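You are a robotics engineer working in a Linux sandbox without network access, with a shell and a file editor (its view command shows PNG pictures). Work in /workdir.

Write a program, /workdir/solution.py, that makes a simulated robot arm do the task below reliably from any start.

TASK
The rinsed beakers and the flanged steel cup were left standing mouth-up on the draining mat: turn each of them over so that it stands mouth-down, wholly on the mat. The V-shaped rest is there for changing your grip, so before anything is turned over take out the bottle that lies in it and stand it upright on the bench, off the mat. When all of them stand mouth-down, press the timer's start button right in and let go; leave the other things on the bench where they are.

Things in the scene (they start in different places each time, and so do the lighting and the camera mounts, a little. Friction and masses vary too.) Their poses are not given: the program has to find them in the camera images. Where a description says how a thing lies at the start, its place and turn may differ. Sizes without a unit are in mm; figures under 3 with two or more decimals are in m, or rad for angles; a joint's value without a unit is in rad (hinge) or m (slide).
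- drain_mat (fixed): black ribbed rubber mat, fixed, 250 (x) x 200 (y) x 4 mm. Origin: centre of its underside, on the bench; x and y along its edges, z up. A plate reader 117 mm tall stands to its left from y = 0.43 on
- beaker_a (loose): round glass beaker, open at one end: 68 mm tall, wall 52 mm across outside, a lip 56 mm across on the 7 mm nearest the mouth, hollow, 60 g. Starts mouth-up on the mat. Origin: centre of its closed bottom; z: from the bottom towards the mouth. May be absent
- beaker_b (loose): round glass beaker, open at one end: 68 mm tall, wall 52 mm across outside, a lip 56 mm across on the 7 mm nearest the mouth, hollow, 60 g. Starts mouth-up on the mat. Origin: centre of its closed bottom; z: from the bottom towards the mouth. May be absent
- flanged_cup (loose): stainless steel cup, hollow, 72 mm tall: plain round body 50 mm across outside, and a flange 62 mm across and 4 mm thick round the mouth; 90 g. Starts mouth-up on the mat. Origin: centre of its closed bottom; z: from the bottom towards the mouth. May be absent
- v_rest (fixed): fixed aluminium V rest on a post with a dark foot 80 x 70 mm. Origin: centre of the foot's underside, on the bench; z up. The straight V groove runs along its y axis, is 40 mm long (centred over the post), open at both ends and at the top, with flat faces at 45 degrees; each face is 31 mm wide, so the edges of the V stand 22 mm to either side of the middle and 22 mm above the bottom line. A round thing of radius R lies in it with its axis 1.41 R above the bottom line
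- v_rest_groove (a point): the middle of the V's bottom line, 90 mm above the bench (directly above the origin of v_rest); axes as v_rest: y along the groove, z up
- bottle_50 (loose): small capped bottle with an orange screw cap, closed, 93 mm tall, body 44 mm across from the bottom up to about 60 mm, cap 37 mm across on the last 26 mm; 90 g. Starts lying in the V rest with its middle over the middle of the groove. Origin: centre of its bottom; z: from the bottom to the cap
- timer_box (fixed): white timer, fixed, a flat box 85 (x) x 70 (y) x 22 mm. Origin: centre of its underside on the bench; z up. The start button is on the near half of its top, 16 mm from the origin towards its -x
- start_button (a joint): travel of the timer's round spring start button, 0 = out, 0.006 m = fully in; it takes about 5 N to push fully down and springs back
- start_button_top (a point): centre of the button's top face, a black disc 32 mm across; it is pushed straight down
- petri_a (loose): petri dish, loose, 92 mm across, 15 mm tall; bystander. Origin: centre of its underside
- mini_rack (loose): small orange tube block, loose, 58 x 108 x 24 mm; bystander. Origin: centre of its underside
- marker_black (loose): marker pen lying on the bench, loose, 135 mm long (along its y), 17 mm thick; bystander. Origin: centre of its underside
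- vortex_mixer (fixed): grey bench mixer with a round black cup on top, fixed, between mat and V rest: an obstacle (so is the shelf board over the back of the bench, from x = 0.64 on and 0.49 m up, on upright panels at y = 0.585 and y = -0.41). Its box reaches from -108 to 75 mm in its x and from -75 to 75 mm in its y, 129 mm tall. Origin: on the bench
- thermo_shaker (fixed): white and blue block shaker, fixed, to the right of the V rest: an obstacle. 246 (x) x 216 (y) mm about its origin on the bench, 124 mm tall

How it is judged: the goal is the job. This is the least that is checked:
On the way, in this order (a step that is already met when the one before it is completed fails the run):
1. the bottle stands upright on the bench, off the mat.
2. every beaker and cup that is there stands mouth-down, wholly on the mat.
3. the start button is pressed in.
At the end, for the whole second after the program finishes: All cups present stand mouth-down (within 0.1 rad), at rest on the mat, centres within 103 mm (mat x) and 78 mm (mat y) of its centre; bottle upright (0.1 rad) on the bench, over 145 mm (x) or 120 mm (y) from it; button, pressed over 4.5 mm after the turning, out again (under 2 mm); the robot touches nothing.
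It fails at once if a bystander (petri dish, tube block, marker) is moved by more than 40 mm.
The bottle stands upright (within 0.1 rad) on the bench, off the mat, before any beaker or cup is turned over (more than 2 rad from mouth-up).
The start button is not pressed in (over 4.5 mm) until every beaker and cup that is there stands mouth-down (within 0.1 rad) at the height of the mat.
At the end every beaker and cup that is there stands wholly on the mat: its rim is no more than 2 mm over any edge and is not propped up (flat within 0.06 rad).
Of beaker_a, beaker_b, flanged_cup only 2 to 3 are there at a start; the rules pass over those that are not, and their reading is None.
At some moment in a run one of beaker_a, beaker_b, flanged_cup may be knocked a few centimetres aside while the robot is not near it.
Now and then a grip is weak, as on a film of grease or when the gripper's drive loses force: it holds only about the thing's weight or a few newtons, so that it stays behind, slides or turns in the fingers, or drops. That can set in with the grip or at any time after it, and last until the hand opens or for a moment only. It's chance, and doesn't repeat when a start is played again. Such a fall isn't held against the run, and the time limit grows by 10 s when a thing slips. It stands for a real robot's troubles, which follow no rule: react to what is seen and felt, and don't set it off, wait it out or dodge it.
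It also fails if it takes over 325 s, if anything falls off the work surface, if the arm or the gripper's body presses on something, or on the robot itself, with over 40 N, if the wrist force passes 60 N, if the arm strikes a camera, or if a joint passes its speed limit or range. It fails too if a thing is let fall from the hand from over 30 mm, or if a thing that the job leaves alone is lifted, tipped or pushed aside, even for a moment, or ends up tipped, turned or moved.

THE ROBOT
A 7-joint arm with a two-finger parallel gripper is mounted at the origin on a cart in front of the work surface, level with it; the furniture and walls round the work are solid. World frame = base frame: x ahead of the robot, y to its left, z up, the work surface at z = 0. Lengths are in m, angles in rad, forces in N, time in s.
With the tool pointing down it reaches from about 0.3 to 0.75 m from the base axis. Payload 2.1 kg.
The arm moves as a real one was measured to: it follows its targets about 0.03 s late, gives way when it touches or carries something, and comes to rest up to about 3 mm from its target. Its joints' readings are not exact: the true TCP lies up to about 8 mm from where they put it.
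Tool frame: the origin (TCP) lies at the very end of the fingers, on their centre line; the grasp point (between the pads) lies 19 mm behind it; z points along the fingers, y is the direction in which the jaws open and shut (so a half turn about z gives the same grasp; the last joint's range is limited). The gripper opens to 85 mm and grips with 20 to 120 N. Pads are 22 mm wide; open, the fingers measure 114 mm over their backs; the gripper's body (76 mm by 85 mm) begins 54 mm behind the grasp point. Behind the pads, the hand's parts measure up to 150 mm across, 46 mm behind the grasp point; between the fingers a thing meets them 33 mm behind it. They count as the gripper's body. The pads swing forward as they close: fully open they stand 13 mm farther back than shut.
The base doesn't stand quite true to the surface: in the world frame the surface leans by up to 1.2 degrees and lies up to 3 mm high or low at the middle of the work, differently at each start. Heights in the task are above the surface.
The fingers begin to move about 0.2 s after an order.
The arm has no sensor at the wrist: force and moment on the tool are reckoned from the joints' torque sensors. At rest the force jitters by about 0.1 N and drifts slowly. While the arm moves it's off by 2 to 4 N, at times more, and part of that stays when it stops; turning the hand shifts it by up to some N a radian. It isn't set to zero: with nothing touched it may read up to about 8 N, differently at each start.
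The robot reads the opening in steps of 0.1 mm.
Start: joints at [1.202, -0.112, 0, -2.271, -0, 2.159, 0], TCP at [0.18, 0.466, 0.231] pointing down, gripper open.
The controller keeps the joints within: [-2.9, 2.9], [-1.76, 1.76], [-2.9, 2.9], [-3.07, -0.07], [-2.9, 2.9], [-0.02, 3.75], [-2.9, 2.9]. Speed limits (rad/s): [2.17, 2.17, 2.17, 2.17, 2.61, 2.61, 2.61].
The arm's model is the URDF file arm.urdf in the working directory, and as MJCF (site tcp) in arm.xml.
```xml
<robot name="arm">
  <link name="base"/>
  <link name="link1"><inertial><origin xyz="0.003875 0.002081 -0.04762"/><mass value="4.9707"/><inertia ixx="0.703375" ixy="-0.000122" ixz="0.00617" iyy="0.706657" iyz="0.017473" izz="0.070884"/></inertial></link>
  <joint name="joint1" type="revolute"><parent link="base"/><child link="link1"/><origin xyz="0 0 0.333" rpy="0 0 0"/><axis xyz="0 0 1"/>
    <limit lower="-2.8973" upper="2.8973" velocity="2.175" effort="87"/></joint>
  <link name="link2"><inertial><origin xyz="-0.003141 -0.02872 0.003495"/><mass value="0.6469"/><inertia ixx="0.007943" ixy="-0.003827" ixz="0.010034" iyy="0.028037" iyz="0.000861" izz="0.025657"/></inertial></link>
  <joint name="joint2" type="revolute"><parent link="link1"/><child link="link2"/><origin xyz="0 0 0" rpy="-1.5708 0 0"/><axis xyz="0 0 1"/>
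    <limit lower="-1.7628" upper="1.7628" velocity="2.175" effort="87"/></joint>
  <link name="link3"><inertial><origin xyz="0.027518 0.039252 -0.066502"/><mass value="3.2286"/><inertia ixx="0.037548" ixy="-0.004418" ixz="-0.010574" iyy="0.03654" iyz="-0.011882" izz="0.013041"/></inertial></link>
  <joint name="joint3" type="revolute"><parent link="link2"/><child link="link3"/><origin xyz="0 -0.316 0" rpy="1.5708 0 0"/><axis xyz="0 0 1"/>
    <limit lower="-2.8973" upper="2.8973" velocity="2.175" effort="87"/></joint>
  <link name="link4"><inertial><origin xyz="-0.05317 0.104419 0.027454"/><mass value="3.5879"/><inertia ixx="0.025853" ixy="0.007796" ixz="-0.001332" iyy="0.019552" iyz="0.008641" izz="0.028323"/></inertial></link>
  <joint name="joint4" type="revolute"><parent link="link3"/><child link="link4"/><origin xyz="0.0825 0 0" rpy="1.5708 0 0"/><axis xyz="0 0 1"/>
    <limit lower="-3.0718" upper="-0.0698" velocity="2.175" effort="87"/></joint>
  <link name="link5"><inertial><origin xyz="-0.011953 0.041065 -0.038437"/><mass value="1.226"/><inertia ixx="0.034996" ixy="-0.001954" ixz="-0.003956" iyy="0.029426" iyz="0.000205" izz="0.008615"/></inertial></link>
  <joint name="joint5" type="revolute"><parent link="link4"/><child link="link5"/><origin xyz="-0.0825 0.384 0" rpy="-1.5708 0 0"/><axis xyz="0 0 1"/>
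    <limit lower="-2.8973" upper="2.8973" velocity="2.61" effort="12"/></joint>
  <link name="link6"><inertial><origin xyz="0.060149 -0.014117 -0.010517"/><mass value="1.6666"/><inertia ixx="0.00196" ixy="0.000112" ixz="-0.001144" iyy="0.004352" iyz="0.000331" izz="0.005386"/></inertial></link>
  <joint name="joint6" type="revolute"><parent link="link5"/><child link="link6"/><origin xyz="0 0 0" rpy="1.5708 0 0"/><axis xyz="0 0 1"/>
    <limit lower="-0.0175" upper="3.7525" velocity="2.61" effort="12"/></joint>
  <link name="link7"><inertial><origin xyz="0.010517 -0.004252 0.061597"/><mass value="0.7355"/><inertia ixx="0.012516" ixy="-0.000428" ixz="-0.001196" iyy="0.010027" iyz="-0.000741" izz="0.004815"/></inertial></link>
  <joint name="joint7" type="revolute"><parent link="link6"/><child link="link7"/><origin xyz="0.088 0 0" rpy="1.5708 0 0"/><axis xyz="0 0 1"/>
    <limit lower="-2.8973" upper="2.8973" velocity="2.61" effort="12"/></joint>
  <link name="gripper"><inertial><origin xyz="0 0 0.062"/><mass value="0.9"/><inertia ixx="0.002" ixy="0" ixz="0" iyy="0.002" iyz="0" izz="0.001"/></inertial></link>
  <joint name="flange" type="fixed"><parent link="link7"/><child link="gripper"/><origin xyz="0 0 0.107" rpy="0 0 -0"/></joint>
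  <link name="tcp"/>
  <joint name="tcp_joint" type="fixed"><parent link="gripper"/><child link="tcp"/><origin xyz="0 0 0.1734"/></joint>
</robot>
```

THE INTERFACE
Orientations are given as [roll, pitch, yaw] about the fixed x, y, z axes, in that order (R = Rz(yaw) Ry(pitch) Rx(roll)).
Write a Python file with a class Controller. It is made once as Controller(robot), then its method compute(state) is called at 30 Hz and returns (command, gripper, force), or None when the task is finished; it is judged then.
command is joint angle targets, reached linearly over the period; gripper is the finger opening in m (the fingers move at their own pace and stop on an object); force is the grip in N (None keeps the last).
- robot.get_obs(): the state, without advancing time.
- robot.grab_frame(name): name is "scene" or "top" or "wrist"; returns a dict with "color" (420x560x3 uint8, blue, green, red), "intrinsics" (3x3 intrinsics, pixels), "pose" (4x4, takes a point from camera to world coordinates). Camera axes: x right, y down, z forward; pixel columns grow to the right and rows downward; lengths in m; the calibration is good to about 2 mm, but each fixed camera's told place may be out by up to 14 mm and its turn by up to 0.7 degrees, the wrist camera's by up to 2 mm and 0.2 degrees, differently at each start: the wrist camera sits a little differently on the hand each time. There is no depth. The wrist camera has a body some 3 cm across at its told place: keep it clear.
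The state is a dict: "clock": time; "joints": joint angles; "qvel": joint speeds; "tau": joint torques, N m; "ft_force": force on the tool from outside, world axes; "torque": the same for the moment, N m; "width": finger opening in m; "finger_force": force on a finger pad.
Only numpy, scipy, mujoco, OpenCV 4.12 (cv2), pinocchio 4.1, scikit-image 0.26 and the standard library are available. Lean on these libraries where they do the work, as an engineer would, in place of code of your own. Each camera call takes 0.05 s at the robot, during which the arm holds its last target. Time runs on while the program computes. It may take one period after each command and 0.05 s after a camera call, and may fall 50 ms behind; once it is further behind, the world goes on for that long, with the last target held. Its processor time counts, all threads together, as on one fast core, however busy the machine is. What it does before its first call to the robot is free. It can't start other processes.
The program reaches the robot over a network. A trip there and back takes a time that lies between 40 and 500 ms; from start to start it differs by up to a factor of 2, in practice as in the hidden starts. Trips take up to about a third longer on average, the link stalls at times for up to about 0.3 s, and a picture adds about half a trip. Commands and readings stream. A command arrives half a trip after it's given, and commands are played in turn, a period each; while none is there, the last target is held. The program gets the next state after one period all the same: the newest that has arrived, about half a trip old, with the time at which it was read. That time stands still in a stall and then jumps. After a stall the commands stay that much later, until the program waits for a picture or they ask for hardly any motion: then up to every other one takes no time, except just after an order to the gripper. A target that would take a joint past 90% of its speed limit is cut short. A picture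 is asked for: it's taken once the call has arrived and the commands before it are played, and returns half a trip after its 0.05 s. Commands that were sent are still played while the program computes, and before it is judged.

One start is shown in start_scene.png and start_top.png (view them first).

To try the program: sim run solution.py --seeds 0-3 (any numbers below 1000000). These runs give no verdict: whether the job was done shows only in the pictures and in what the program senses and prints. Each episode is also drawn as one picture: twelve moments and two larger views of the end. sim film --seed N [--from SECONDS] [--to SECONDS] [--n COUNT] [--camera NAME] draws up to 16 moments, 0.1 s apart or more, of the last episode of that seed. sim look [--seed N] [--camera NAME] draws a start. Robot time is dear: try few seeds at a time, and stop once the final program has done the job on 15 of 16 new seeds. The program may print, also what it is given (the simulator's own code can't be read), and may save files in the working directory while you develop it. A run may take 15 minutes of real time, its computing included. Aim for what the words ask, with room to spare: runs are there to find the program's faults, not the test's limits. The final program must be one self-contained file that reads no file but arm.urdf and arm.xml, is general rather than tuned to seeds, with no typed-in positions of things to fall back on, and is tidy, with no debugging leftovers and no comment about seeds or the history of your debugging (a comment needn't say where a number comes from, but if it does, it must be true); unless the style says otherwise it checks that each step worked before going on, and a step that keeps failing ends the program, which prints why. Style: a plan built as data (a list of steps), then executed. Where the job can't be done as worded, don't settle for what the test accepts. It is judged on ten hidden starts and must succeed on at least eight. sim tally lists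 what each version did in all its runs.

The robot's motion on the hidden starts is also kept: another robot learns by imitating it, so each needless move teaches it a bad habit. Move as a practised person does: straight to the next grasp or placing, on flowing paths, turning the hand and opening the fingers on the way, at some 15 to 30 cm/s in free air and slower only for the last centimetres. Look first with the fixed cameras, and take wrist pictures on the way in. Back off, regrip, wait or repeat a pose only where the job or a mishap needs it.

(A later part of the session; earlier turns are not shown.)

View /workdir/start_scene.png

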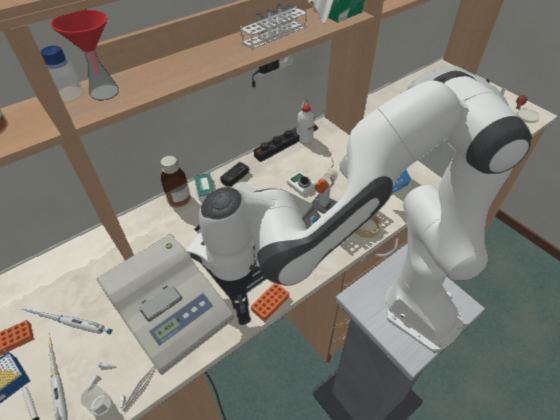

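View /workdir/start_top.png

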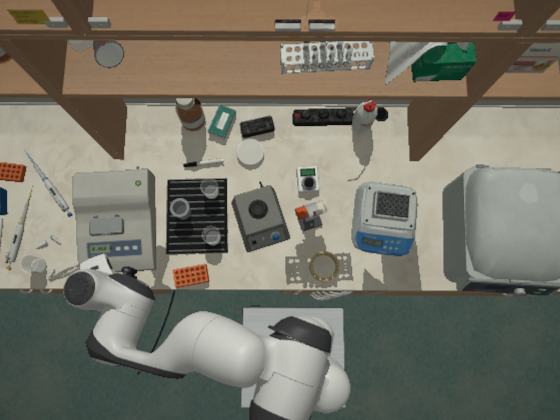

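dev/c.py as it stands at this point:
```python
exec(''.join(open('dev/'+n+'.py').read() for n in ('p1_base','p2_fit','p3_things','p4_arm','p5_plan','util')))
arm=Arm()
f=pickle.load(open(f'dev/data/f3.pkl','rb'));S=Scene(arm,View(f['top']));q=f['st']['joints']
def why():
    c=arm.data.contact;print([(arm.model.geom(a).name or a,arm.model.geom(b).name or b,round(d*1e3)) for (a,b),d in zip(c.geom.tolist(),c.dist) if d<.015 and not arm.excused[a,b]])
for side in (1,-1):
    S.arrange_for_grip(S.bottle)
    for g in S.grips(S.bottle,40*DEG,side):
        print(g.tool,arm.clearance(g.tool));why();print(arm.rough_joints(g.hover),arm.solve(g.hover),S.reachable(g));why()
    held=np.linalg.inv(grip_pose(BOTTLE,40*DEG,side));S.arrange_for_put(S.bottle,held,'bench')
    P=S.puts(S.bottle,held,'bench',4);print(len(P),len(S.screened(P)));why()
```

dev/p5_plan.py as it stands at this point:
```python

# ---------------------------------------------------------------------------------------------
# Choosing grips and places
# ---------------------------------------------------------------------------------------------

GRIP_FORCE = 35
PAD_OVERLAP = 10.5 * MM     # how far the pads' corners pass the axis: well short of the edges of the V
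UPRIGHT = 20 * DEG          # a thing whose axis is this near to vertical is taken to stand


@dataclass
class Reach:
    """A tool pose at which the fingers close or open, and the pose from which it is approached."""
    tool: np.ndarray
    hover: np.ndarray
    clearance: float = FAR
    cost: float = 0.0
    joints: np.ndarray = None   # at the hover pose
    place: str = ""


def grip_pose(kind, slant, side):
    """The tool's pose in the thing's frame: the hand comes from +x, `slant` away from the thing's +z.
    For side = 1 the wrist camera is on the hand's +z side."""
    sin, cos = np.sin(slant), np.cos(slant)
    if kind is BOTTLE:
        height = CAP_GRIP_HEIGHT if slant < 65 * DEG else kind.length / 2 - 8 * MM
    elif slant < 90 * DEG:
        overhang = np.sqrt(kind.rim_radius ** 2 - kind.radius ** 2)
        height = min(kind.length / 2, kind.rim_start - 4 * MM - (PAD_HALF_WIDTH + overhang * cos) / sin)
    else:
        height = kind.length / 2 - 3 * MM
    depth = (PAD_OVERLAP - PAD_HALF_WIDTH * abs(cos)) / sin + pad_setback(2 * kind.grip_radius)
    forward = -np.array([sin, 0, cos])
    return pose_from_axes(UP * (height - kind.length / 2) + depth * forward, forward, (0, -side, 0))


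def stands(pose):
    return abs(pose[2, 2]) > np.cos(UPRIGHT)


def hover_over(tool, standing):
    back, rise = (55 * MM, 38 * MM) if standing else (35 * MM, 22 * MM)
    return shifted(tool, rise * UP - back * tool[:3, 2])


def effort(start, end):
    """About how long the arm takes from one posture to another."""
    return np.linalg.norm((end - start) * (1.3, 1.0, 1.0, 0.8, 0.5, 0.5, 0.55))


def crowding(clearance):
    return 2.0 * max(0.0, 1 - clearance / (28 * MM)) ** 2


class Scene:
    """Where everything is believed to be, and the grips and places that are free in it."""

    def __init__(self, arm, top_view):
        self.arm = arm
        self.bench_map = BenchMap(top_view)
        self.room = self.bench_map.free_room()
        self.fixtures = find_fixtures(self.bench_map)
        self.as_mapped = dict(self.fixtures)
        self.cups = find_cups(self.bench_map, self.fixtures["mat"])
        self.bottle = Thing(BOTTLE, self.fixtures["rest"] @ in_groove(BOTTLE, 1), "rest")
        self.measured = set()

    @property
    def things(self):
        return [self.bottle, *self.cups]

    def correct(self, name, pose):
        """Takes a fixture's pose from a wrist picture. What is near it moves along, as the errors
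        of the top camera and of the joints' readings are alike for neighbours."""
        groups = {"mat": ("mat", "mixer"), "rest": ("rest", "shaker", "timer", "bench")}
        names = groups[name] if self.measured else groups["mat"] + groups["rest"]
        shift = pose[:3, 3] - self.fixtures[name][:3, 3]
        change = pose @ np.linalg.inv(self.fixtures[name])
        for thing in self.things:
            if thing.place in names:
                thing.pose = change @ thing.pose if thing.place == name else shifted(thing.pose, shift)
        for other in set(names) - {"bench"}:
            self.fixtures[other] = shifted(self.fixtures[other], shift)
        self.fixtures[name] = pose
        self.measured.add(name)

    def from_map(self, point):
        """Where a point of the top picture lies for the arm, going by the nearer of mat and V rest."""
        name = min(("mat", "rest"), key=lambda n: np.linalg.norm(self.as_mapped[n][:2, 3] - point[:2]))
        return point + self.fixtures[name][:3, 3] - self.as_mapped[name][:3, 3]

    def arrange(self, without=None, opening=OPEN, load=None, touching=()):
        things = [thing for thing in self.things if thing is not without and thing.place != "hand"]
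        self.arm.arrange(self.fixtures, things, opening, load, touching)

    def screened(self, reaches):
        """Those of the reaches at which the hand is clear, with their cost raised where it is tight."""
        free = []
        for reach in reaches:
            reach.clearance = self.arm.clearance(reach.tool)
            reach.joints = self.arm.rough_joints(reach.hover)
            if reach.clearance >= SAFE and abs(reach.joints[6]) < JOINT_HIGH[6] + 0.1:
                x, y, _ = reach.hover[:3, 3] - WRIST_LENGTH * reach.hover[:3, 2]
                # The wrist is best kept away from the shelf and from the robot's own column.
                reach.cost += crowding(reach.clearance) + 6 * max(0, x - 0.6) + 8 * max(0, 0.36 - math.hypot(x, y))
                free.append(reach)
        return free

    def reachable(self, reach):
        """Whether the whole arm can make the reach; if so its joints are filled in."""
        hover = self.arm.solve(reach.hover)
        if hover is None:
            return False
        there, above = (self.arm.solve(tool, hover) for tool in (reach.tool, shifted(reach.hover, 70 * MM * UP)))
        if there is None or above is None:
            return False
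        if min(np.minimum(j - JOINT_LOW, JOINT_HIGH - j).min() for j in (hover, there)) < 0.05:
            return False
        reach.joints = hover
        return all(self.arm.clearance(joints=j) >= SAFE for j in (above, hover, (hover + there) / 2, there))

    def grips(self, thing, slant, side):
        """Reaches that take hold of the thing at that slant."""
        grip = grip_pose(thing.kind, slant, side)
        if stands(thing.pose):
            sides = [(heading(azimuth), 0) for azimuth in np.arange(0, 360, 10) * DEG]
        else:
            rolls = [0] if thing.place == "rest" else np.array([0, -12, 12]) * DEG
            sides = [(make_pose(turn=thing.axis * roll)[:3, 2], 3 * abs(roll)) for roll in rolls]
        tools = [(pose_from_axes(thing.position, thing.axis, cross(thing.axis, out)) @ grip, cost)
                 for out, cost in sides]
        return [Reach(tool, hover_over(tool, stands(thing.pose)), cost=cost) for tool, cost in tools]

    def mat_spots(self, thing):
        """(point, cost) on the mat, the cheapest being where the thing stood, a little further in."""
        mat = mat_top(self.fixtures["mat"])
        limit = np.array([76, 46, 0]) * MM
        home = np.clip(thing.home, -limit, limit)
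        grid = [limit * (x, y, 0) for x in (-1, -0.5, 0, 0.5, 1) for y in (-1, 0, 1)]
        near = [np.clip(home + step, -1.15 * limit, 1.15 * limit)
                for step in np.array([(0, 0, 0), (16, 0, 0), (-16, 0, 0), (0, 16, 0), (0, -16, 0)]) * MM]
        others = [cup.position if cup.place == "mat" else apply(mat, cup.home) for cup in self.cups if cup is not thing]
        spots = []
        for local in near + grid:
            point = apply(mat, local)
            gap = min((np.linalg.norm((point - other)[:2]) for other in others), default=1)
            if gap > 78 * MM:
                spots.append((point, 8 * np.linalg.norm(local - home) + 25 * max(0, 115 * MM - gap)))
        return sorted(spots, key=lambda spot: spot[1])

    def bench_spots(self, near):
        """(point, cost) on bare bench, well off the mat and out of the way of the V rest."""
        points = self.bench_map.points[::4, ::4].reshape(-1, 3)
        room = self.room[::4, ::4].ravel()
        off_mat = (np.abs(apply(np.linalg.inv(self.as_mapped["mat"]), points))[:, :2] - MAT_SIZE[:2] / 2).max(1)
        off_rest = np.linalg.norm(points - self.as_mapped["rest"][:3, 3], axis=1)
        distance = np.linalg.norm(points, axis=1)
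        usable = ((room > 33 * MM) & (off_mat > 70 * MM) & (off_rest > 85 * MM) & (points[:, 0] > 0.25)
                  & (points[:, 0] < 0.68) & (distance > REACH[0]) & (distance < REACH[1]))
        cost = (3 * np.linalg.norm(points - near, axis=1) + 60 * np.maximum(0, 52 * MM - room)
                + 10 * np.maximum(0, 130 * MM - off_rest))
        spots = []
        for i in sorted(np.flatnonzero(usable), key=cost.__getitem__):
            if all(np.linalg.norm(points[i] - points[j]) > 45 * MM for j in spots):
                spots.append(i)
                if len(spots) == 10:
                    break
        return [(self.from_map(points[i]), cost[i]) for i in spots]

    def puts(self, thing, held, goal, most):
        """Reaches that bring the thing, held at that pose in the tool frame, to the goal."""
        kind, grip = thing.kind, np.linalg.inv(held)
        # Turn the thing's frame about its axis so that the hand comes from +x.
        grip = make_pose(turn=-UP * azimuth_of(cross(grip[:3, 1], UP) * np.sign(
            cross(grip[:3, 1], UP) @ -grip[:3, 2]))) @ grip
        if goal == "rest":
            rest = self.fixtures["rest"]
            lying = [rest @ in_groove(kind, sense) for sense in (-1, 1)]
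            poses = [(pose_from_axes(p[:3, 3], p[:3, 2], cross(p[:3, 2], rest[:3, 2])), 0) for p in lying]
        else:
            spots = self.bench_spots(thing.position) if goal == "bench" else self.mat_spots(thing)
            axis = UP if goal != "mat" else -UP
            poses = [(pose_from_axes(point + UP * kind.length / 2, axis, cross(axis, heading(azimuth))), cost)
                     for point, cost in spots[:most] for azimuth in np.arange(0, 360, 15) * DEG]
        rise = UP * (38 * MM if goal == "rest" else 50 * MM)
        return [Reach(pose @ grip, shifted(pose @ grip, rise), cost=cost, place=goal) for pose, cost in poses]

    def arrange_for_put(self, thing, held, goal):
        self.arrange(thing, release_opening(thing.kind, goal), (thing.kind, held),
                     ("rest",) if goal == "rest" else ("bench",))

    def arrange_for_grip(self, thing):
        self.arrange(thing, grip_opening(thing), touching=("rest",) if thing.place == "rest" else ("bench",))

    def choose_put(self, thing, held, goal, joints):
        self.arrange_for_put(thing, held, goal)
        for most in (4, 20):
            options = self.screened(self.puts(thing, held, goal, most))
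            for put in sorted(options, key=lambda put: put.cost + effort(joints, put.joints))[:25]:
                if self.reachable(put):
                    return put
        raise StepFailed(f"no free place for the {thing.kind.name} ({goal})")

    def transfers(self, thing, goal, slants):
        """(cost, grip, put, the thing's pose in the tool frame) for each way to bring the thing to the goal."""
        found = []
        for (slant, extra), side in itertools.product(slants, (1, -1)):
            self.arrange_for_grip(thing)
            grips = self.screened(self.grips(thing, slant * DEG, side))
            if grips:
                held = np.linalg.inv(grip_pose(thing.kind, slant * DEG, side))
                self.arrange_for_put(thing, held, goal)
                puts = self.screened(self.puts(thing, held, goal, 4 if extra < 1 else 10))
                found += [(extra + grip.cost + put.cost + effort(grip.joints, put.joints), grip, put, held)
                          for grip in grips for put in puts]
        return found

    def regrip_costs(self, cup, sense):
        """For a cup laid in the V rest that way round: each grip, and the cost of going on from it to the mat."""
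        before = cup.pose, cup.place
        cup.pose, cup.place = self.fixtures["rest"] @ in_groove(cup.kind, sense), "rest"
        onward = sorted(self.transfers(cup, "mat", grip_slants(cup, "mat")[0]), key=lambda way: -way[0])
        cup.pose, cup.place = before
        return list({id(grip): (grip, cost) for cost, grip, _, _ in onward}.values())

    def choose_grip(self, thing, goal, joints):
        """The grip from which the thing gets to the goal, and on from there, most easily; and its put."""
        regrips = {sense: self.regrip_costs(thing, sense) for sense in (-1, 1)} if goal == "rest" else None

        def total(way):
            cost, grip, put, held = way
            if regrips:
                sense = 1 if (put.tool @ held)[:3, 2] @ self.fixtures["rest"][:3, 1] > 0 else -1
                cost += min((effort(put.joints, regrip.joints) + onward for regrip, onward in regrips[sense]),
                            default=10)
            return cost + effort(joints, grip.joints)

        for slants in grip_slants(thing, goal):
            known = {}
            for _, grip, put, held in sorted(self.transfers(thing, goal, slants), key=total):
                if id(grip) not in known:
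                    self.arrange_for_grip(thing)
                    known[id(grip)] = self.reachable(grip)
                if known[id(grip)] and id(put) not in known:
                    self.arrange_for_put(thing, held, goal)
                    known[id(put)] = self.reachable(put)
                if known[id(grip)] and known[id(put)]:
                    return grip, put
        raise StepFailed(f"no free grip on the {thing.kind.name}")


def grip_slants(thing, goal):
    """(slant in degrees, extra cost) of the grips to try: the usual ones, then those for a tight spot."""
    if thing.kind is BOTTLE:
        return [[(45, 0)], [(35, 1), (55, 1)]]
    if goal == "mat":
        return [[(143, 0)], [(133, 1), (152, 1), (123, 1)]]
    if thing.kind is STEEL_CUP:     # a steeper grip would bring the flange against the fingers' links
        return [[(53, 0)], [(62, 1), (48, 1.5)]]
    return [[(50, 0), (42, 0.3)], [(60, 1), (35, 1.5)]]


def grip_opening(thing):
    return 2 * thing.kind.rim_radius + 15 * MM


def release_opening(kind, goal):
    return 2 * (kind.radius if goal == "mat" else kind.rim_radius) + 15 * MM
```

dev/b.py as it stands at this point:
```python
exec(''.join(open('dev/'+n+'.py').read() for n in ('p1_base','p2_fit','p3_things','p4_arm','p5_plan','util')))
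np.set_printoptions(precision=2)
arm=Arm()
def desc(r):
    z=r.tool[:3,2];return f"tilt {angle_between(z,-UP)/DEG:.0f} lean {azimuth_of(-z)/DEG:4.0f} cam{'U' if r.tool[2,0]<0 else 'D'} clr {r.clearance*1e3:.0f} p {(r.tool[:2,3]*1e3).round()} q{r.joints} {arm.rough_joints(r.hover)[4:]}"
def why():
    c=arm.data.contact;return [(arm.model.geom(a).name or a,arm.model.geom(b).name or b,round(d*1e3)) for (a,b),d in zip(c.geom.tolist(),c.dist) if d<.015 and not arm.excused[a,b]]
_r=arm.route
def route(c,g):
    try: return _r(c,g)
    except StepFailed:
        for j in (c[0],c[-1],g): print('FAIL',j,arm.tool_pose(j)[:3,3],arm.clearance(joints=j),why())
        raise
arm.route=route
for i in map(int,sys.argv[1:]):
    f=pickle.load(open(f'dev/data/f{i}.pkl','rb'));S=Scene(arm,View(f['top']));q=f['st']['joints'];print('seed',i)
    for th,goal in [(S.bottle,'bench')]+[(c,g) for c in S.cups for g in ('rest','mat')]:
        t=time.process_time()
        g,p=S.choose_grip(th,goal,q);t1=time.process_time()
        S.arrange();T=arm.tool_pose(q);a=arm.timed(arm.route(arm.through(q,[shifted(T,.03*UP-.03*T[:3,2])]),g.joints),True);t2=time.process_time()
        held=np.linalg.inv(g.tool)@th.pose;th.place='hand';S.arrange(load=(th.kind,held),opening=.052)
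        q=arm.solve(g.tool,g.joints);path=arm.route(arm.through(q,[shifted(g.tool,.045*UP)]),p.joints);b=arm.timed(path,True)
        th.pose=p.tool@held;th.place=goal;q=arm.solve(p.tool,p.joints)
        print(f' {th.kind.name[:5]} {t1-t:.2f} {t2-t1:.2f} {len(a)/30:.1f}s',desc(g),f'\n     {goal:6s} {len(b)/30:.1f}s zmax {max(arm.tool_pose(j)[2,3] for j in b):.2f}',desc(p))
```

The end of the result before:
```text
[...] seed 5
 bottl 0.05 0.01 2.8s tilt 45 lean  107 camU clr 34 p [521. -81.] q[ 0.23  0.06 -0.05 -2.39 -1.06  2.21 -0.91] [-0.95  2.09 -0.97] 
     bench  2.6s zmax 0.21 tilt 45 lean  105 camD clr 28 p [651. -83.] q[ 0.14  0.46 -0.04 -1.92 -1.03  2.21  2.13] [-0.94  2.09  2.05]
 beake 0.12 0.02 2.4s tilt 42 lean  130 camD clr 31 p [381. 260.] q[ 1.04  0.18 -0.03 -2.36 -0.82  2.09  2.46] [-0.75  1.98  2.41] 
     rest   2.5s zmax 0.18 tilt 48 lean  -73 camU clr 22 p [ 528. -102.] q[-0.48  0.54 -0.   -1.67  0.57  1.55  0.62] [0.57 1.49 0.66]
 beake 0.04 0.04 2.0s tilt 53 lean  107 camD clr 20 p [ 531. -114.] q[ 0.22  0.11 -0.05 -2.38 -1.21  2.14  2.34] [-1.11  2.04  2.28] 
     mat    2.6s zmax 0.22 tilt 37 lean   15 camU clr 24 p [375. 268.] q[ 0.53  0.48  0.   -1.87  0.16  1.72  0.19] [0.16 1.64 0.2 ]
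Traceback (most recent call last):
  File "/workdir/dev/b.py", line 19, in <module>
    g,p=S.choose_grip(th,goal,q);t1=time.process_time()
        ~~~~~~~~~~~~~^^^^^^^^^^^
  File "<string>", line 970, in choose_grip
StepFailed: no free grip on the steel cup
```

```bash
cd /workdir; cat > dev/c.py <<'E'
exec(''.join(open('dev/'+n+'.py').read() for n in ('p1_base','p2_fit','p3_things','p4_arm','p5_plan','util')))
arm=Arm()
def why():
    c=arm.data.contact;return min([(round(d*1e3),arm.model.geom(a).name or a,arm.model.geom(b).name or b) for (a,b),d in zip(c.geom.tolist(),c.dist) if not arm.excused[a,b]],key=lambda t:t[0],default=None)
for sd in (5,9,13,15):
  f=pickle.load(open(f'dev/data/f{sd}.pkl','rb'));S=Scene(arm,View(f['top']));c=S.cups[1];print(sd,[k.position for k in S.cups])
  S.arrange_for_grip(c)
  for sl in (42,48,53):
    o=[]
    for i,g in enumerate(S.grips(c,sl*DEG,1)):
        if arm.clearance(g.tool)>2e-3: w=why();o.append((i*10,*w,S.reachable(g)))
    print(sl,o)
E
python3 dev/c.py
```

```text
5 [array([0.3778, 0.2631, 0.038 ]), array([0.4684, 0.3604, 0.04  ]), array([0.5374, 0.2674, 0.038 ])]
42 [(190, 4, 'knuckles', 'reader', False), (200, 13, 'knuckles', 'reader', True), (210, 15, 12, 'thing 1', False), (220, 11, 12, 'thing 1', False), (230, 11, 12, 'thing 1', True), (240, 5, 'knuckles', 'thing 2', False), (260, 2, 'knuckles', 'thing 2', False), (270, 6, 'links', 'thing 2', False), (280, 7, 12, 'thing 2', False), (330, 5, 12, 'thing 2', False), (340, 6, 'links', 'thing 2', False), (350, 4, 'knuckles', 'reader', False)]
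48 [(190, 4, 'knuckles', 'reader', False), (200, 11, 'links', 'thing 1', True), (210, 9, 12, 'thing 1', False), (220, 5, 12, 'thing 1', False), (230, 4, 12, 'thing 1', False), (240, 5, 'knuckles', 'thing 2', False), (270, 3, 'links', 'thing 2', False), (280, 3, 12, 'thing 2', False), (340, 3, 'links', 'thing 2', False)]
53 [(190, 5, 'knuckles', 'reader', False), (200, 6, 'links', 'thing 1', False), (210, 3, 12, 'thing 1', False)]
9 [array([0.4111, 0.2744, 0.038 ]), array([0.472 , 0.3653, 0.04  ]), array([0.5606, 0.2703, 0.038 ])]
42 [(200, 2, 'knuckles', 'thing 1', False), (210, 2, 12, 'thing 1', False), (270, 4, 'knuckles', 'thing 1', False), (310, 5, 'knuckles', 'thing 1', False), (320, 9, 12, 'thing 2', True), (330, 13, 12, 'thing 2', False), (340, 8, 'knuckles', 'reader', False)]
48 [(310, 2, 12, 'thing 2', False), (320, 3, 12, 'thing 2', False), (330, 7, 12, 'thing 2', False), (340, 9, 'knuckles', 'reader', False)]
53 [(340, 4, 'links', 'thing 2', False)]
13 [array([0.3843, 0.2905, 0.038 ]), array([0.4625, 0.3689, 0.04  ]), array([0.5622, 0.2854, 0.038 ])]
42 [(200, 2, 12, 'thing 1', False), (250, 2, 12, 'thing 1', False), (260, 4, 'knuckles', 'thing 1', False), (300, 7, 'knuckles', 'thing 1', False), (310, 10, 12, 'thing 2', True), (320, 9, 12, 'thing 2', False), (330, 10, 12, 'thing 2', True), (340, 4, 'knuckles', 'reader', False)]
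48 [(300, 8, 'knuckles', 'thing 1', False), (310, 4, 12, 'thing 2', False), (320, 2, 12, 'thing 2', False), (330, 4, 12, 'thing 2', False), (340, 6, 'knuckles', 'reader', False)]
53 [(300, 4, 12, 'thing 2', False), (340, 4, 12, 'thing 2', False)]
15 [array([0.3809, 0.2688, 0.038 ]), array([0.4703, 0.3704, 0.04  ]), array([0.5431, 0.2757, 0.038 ])]
42 [(200, 3, 'knuckles', 'reader', False), (210, 13, 'knuckles', 'reader', False), (220, 14, 12, 'thing 1', False), (230, 12, 12, 'thing 1', False), (240, 9, 'knuckles', 'thing 2', True), (250, 5, 'knuckles', 'thing 2', False), (260, 6, 'knuckles', 'thing 2', False), (270, 7, 'links', 'thing 2', False), (280, 9, 'links', 'thing 2', False), (290, 5, 12, 'thing 2', False), (320, 3, 12, 'thing 2', False), (330, 8, 12, 'thing 2', False), (340, 3, 'knuckles', 'reader', False)]
48 [(200, 4, 'knuckles', 'reader', False), (210, 12, 12, 'thing 1', False), (220, 7, 12, 'thing 1', False), (230, 6, 12, 'thing 1', False), (240, 8, 12, 'thing 1', False), (250, 4, 'knuckles', 'thing 2', False), (260, 3, 'knuckles', 'thing 2', False), (270, 4, 'links', 'thing 2', False), (280, 4, 'links', 'thing 2', False), (330, 3, 12, 'thing 2', False), (340, 4, 'knuckles', 'reader', False)]
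53 [(200, 5, 'knuckles', 'reader', False), (210, 6, 12, 'thing 1', False), (250, 3, 'knuckles', 'thing 2', False)]
```

```bash
cd /workdir; python3 - <<'E'
s=open('dev/p5_plan.py').read()
a=s.index('    def mat_spots');b=s.index('    def bench_spots')
s=s[:a]+'''    def best_grips(self, cup):
        """The roomiest grips on a cup that still stands mouth-up."""
        self.arrange_for_grip(cup)
        slant = grip_slants(cup, "rest")[0][-1][0] * DEG
        return sorted(self.screened(self.grips(cup, slant, 1, 15), limits=False), key=lambda grip: grip.cost)[:8]

    def waiting_cups(self):
        return [cup for cup in self.cups if cup.place == "mat" and cup.axis[2] > 0 and stands(cup.pose)]

    def mat_spots(self, cup):
        """(point, cost) on the mat: away from its edges and from the others, and leaving room to grip
        those that are still to be turned."""
        mat = mat_top(self.fixtures["mat"])
        others = [other.position for other in self.cups if other is not cup and other.place == "mat"]
        spots = []
        for x, y in itertools.product(np.linspace(-82, 82, 9) * MM, np.linspace(-56, 56, 5) * MM):
            point = apply(mat, (x, y, 0))
            gap = min((math.dist(point[:2], other[:2]) for other in others), default=1)
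            if gap > 76 * MM:
                margin = min(MAT_SIZE[:2] / 2 - np.abs((x, y))) - cup.kind.rim_radius
                spots.append([point, 2 * math.dist((x, y), cup.home[:2]) + 20 * max(0, 110 * MM - gap)
                              + 15 * max(0, 35 * MM - margin)])
        before = cup.pose, cup.place
        for other in self.waiting_cups():
            if other is not cup:
                cup.place = "hand"
                grips = self.best_grips(other)
                cup.place = "mat"
                for spot in spots:
                    cup.pose = standing_pose(cup.kind, spot[0], mat)
                    self.arrange_for_grip(other)
                    spot[1] += 1.5 * min((grip.cost - crowding(grip.clearance) + crowding(self.arm.clearance(grip.tool))
                                          for grip in grips), default=0)
        cup.pose, cup.place = before
        return sorted(spots, key=lambda spot: spot[1])

'''+s[b:]
s=s.replace('''    def screened(self, reaches):''','''    def screened(self, reaches, limits=True):''').replace("and abs(reach.joints[6]) < JOINT_HIGH[6] + 0.1:","and (abs(reach.joints[6]) < JOINT_HIGH[6] or not limits):")
s=s.replace("def grips(self, thing, slant, side):","def grips(self, thing, slant, side, step=10):").replace("np.arange(0, 360, 10)","np.arange(0, 360, step)")
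s=s.replace("def puts(self, thing, held, goal, most):","def puts(self, thing, held, goal, spots):")
s=s.replace('''            spots = self.bench_spots(thing.position) if goal == "bench" else self.mat_spots(thing)
''','').replace("in spots[:most] for azimuth in np.arange(0, 360, 15)","in spots for azimuth in np.arange(0, 360, 20)")
s=s.replace('''    def puts(''','''    def spots(self, thing, goal):
        """Where the thing may be stood, the best places first."""
        return self.bench_spots(thing.position) if goal == "bench" else self.mat_spots(thing)

    def puts(''')
s=s.replace('''        self.arrange_for_put(thing, held, goal)
        for most in (4, 20):
            options = self.screened(self.puts(thing, held, goal, most))
''','''        spots = self.spots(thing, goal)
        self.arrange_for_put(thing, held, goal)
        for some in (spots[:8], spots[8:]):
            options = self.screened(self.puts(thing, held, goal, some))
''')
s=s.replace("def transfers(self, thing, goal, slants):","def transfers(self, thing, goal, slants, spots):").replace("held, goal, 4 if extra < 1 else 10)","held, goal, spots)")
s=s.replace("def regrip_costs(self, cup, sense):","def regrip_costs(self, cup, sense, spots):").replace('''grip_slants(cup, "mat")[0]), key''','''grip_slants(cup, "mat")[0][:1], spots), key''')
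s=s.replace('''        regrips = {sense: self.regrip_costs(thing, sense) for sense in (-1, 1)} if goal == "rest" else None
''','''        spots = self.spots(thing, goal)
        regrips = {sense: self.regrip_costs(thing, sense, spots[:2]) for sense in (-1, 1)} if goal == "rest" else None
''')
s=s.replace("for slants in grip_slants(thing, goal):","for slants, most in zip(grip_slants(thing, goal), (6, 20)):").replace("self.transfers(thing, goal, slants), key","self.transfers(thing, goal, slants, spots[:most]), key")
s=s.replace("[[(143, 0)], [(133, 1), (152, 1), (123, 1)]]","[[(143, 0), (151, 0.2)], [(133, 0), (143, 0), (151, 0), (123, 1)]]").replace("[[(45, 0)], [(35, 1), (55, 1)]]","[[(45, 0)], [(45, 0), (35, 0), (55, 0)]]")
s=s.replace("[[(53, 0)], [(62, 1), (48, 1.5)]]","[[(52, 0)], [(62, 0), (47, 0.5)]]").replace("[[(50, 0), (42, 0.3)], [(60, 1), (35, 1.5)]]","[[(50, 0), (42, 0.2)], [(60, 0), (37, 0.5)]]")
open('dev/p5_plan.py','w').write(s)
E
cat > dev/b.py <<'E'
exec(''.join(open('dev/'+n+'.py').read() for n in ('p1_base','p2_fit','p3_things','p4_arm','p5_plan','util')))
np.set_printoptions(precision=2)
arm=Arm()
def desc(r):
    z=r.tool[:3,2];return f"t{angle_between(z,-UP)/DEG:.0f} l{azimuth_of(-z)/DEG:4.0f} {'U' if r.tool[2,0]<0 else 'D'} c{r.clearance*1e3:2.0f} q7 {r.joints[6]:4.1f}"
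for i in range(16):
    f=pickle.load(open(f'dev/data/f{i}.pkl','rb'));S=Scene(arm,View(f['top']));q=f['st']['joints'];print('seed',i,end='')
    order=sorted(S.cups,key=lambda c:min((g.cost for g in S.best_grips(c)),default=9))
    try:
      for th,goal in [(S.bottle,'bench')]+[(c,g) for c in order for g in ('rest','mat')]:
        t=time.process_time()
        g,p=S.choose_grip(th,goal,q);t1=time.process_time()
        S.arrange();T=arm.tool_pose(q);a=arm.timed(arm.route(arm.through(q,[shifted(T,.03*UP-.03*T[:3,2])]),g.joints),True);t2=time.process_time()
        held=np.linalg.inv(g.tool)@th.pose;th.place='hand';S.arrange(load=(th.kind,held),opening=.052)
        q=arm.solve(g.tool,g.joints);path=arm.route(arm.through(q,[shifted(g.tool,.045*UP)]),p.joints);b=arm.timed(path,True)
        th.pose=p.tool@held;th.place=goal;q=arm.solve(p.tool,p.joints)
        if goal=='rest': print('\n  ',th.kind.name[0],f'{th.home[0]*1e3:4.0f}',end='')
        print(f' |{t1-t:.2f} {len(a)/30:.1f}s',desc(g),f'> {len(b)/30:.1f}s',desc(p),end='')
        if goal=='mat': print((apply(np.linalg.inv(S.fixtures['mat']),th.position)[:2]*1e3).round(),end='')
        if goal=='bench': print((th.position[:2]*1e3).round(),end='')
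    except StepFailed as e: print('FAILED',e,end='')
    print()
E
OMP_NUM_THREADS=1 python3 dev/b.py
```

```text
seed 0 |0.03 2.9s t45 l 103 D c25 q7  2.2 > 2.5s t45 l  80 U c26 q7 -0.7[ 420. -140.]
   b  -76 |0.08 2.3s t50 l  40 U c24 q7 -0.1 > 2.6s t40 l 103 D c24 q7  2.1FAILED no free grip on the beaker
seed 1 |0.05 2.5s t45 l  90 U c34 q7 -0.7 > 2.6s t45 l 120 D c34 q7  2.6[260. 180.]
   b  -86 |0.10 1.0s t50 l 150 D c20 q7  2.5 > 2.5s t40 l -90 U c24 q7  0.7 |0.08 2.2s t61 l  90 U c18 q7 -0.6 > 2.5s t29 l-140 D c27 q7  0.2[-62.  28.]FAILED no free grip on the steel cup
seed 2 |0.05 2.7s t45 l 105 U c34 q7 -0.9 > 2.0s t45 l -80 D c22 q7 -2.4[560. -10.]
   b    0 |0.11 2.1s t42 l-100 D c11 q7 -2.2 > 2.8s t48 l -75 U c22 q7  0.6 |0.11 2.3s t61 l 105 U c18 q7 -0.6 > 2.6s t29 l-140 D c40 q7 -0.0[-41.  28.]
   b   79 |0.07 1.9s t42 l 150 U c19 q7 -1.0 > 2.6s t48 l -75 D c16 q7 -2.6 |0.07 2.0s t53 l 105 U c20 q7 -0.7 > 2.7s t37 l -60 D c39 q7 -2.2[62. 28.]
seed 3 |0.02 2.5s t45 l  89 U c23 q7 -0.7 > 2.4s t45 l 100 D c30 q7  2.2[ 580. -170.]
   s  -89 |0.06 2.5s t52 l 130 D c16 q7  2.6 > 2.3s t38 l -91 U c23 q7  0.7 |0.07 2.2s t53 l  89 U c20 q7 -0.6 > 2.6s t37 l 140 D c40 q7  2.4[-82. -56.]FAILED no free way was found
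seed 4 |0.03 2.7s t45 l  90 U c34 q7 -0.8 > 2.6s t45 l 100 D c29 q7  2.2[ 590. -130.]
   b  -80 |0.07 2.4s t42 l 130 D c25 q7  2.5 > 2.4s t48 l -90 U c22 q7  0.7 |0.10 2.3s t53 l  90 U c20 q7 -0.7 > 2.6s t37 l 160 D c40 q7  2.3[-82. -56.]
   b    1 |0.06 1.3s t42 l-160 D c11 q7  2.4 > 3.1s t48 l -90 U c22 q7  0.7 |0.07 2.2s t61 l  90 U c18 q7 -0.6 > 2.7s t29 l -80 D c24 q7 -1.9[-62.  56.]
   s   88 |0.03 2.0s t52 l 150 U c12 q7 -0.8 > 2.4s t38 l -90 D c23 q7 -2.4 |0.04 1.8s t53 l  90 U c20 q7 -0.7 > 2.6s t37 l -80 D c33 q7 -2.1[61. 28.]
seed 5 |0.05 2.8s t45 l 107 U c34 q7 -0.9 > 2.6s t45 l 120 D c22 q7  2.1[650. -80.]
   b  -88 |0.07 2.4s t42 l 130 D c31 q7  2.5 > 2.5s t48 l -73 U c22 q7  0.6 |0.08 2.0s t53 l 107 D c20 q7  2.3 > 2.4s t37 l  20 U c21 q7  0.1[-82. -56.]FAILED no free grip on the beaker
seed 6 |0.14 2.8s t55 l  66 U c36 q7 -0.6 > 1.9s t35 l -80 D c19 q7 -2.5[310.  -0.]
   b   85 |0.06 2.3s t50 l 150 U c14 q7 -0.8 > 2.6s t40 l-114 D c24 q7 -2.3 |0.09 2.0s t61 l  66 U c18 q7 -0.6 > 2.6s t29 l 120 D c27 q7  2.1[ 82. -56.]
   s  -74 |0.05 1.4s t52 l 140 D c16 q7  2.6 > 2.6s t38 l-114 U c23 q7  0.9 |0.09 1.9s t53 l  66 D c20 q7  2.5 > 2.5s t37 l  20 U c23 q7  0.1[-82. -56.]
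   b  -12 |0.04 1.3s t42 l -40 U c21 q7  0.7 > 2.9s t48 l-114 D c16 q7 -2.4 |0.09 2.0s t53 l  66 U c20 q7 -0.6 > 2.7s t37 l -20 D c19 q7 -2.6[ 0. 28.]
seed 7 |0.13 2.8s t55 l  61 U c36 q7 -0.6 > 2.3s t35 l 100 D c31 q7  2.2[ 390. -130.]
   s  -87 |0.06 2.2s t52 l 140 D c16 q7  2.5 > 2.6s t38 l-119 U c23 q7  1.0 |0.10 1.9s t53 l  61 D c20 q7  2.5 > 2.5s t37 l  20 U c27 q7  0.1[-82. -56.]
   b   88 |0.08 1.9s t42 l 150 U c14 q7 -1.0 > 2.6s t48 l-119 D c16 q7 -2.3 |0.09 2.1s t61 l  61 U c18 q7 -0.6 > 2.5s t29 l 120 D c30 q7  2.1[ 82. -56.]
   b   -6 |0.04 1.6s t42 l -60 U c12 q7  0.8 > 2.9s t48 l-119 D c16 q7 -2.3 |0.06 2.0s t53 l  61 U c20 q7 -0.6 > 2.6s t37 l -20 D c19 q7 -2.5[ 0. 28.]
seed 8 |0.03 2.8s t45 l  71 U c34 q7 -0.7 > 2.5s t45 l 100 D c28 q7  2.2[ 600. -170.]
   s  -76 |0.06 2.5s t52 l 140 D c16 q7  2.6 > 2.6s t38 l-109 U c23 q7  0.9 |0.09 1.8s t53 l  71 D c20 q7  2.5 > 2.5s t37 l  20 U c22 q7  0.1[-82. -56.]
   b   -7 |0.04 1.3s t50 l -40 U c24 q7  0.7 > 2.8s t40 l-109 D c24 q7 -2.3 |0.05 1.8s t53 l  71 U c20 q7 -0.7 > 2.7s t37 l -40 D c31 q7 -2.4[ 0. 28.]
seed 9 |0.03 2.6s t45 l 118 U c34 q7 -0.9 > 1.9s t45 l -80 D c19 q7 -2.6[300.  60.]
   b  -76 |0.08 2.3s t50 l 160 U c24 q7 -0.6 > 2.9s t40 l 118 D c24 q7  2.1 |0.36 3.4s t33 l -62 D c25 q7 -2.6 > 2.4s t57 l 160 U c18 q7 -0.5[-82. -56.]
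   b   73 |0.05 1.1s t42 l 150 U c 9 q7 -1.0 > 3.0s t48 l 118 D c22 q7  2.3FAILED no free grip on the beaker
seed 10 |0.03 2.9s t45 l  81 U c34 q7 -0.8 > 2.6s t45 l 100 D c20 q7  2.1[ 640. -200.]
   b    6 |0.08 3.4s t50 l-160 U c12 q7 -0.5 > 3.1s t40 l -99 D c24 q7 -2.3 |0.07 1.9s t53 l  81 U c20 q7 -0.8 > 2.9s t37 l-100 D c24 q7 -2.2[-61.  28.]
   b   80 |0.05 2.4s t50 l 160 U c18 q7 -0.7 > 2.8s t40 l -99 D c24 q7 -2.3 |0.06 1.9s t53 l  81 U c20 q7 -0.8 > 2.8s t37 l -60 D c40 q7 -2.2[62. 28.]
seed 11 |0.04 2.5s t45 l 102 U c34 q7 -0.8 > 2.7s t45 l  80 D c31 q7  2.4[ 530. -130.]
   b  -86 |0.07 2.4s t50 l 140 D c20 q7  2.6 > 2.4s t40 l -78 U c24 q7  0.6 |0.08 2.2s t53 l 102 U c20 q7 -0.7 > 2.6s t37 l 160 D c40 q7  2.3[-82. -56.]FAILED no free grip on the steel cup
seed 12 |0.04 2.5s t45 l 110 U c34 q7 -0.8 > 2.4s t45 l 140 D c38 q7  2.2[ 600. -100.]
   b  -86 |0.07 2.4s t50 l 140 D c20 q7  2.5 > 2.3s t40 l -70 U c24 q7  0.5 |0.08 2.2s t53 l 110 U c20 q7 -0.7 > 2.6s t37 l 160 D c40 q7  2.3[-82. -56.]
   b  -12 |0.05 2.0s t50 l -40 U c24 q7  0.7 > 2.5s t40 l 110 D c24 q7  2.2 |0.04 1.8s t53 l -70 U c20 q7  0.5 > 2.8s t37 l -60 D c40 q7 -2.2[41. 28.]
seed 13 |0.03 2.6s t45 l  88 U c34 q7 -0.8 > 2.2s t45 l-120 D c23 q7 -2.1[670.  10.]
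   b  -87 |0.08 2.8s t50 l 160 U c24 q7 -0.6 > 2.5s t40 l -92 D c24 q7 -2.4 |0.10 2.0s t61 l  88 U c18 q7 -0.6 > 2.7s t29 l -80 D c11 q7 -1.8[82. 56.]FAILED no free grip on the beaker
seed 14 |0.04 2.8s t45 l  89 U c34 q7 -0.8 > 2.5s t45 l 120 D c31 q7  2.1[660. -60.]
   s  -81 |0.08 2.4s t52 l 140 D c16 q7  2.5 > 2.6s t38 l -91 U c23 q7  0.8 |0.13 1.9s t53 l  89 D c20 q7  2.4 > 2.6s t37 l  40 U c30 q7 -0.0[-82. -56.]
   b   81 |0.13 1.8s t42 l 160 U c10 q7 -1.0 > 2.7s t48 l -91 D c16 q7 -2.4 |0.14 2.0s t61 l  89 U c18 q7 -0.7 > 2.5s t29 l 140 D c21 q7  1.9[ 82. -56.]
   b    7 |0.06 1.8s t42 l -80 U c14 q7  0.9 > 3.0s t48 l -91 D c16 q7 -2.4 |0.09 2.0s t61 l  89 U c18 q7 -0.7 > 2.7s t29 l -40 D c23 q7 -2.3[ 0. 28.]
seed 15 |0.04 2.6s t45 l 113 U c34 q7 -0.9 > 2.6s t45 l 100 D c26 q7  2.2[ 580. -140.]
   b  -81 |0.10 2.4s t42 l 130 D c26 q7  2.5 > 2.3s t48 l -67 U c22 q7  0.5 |0.10 2.3s t61 l 113 U c18 q7 -0.6 > 2.6s t29 l 180 D c34 q7  1.9[-82. -56.]FAILED no free grip on the beaker
```

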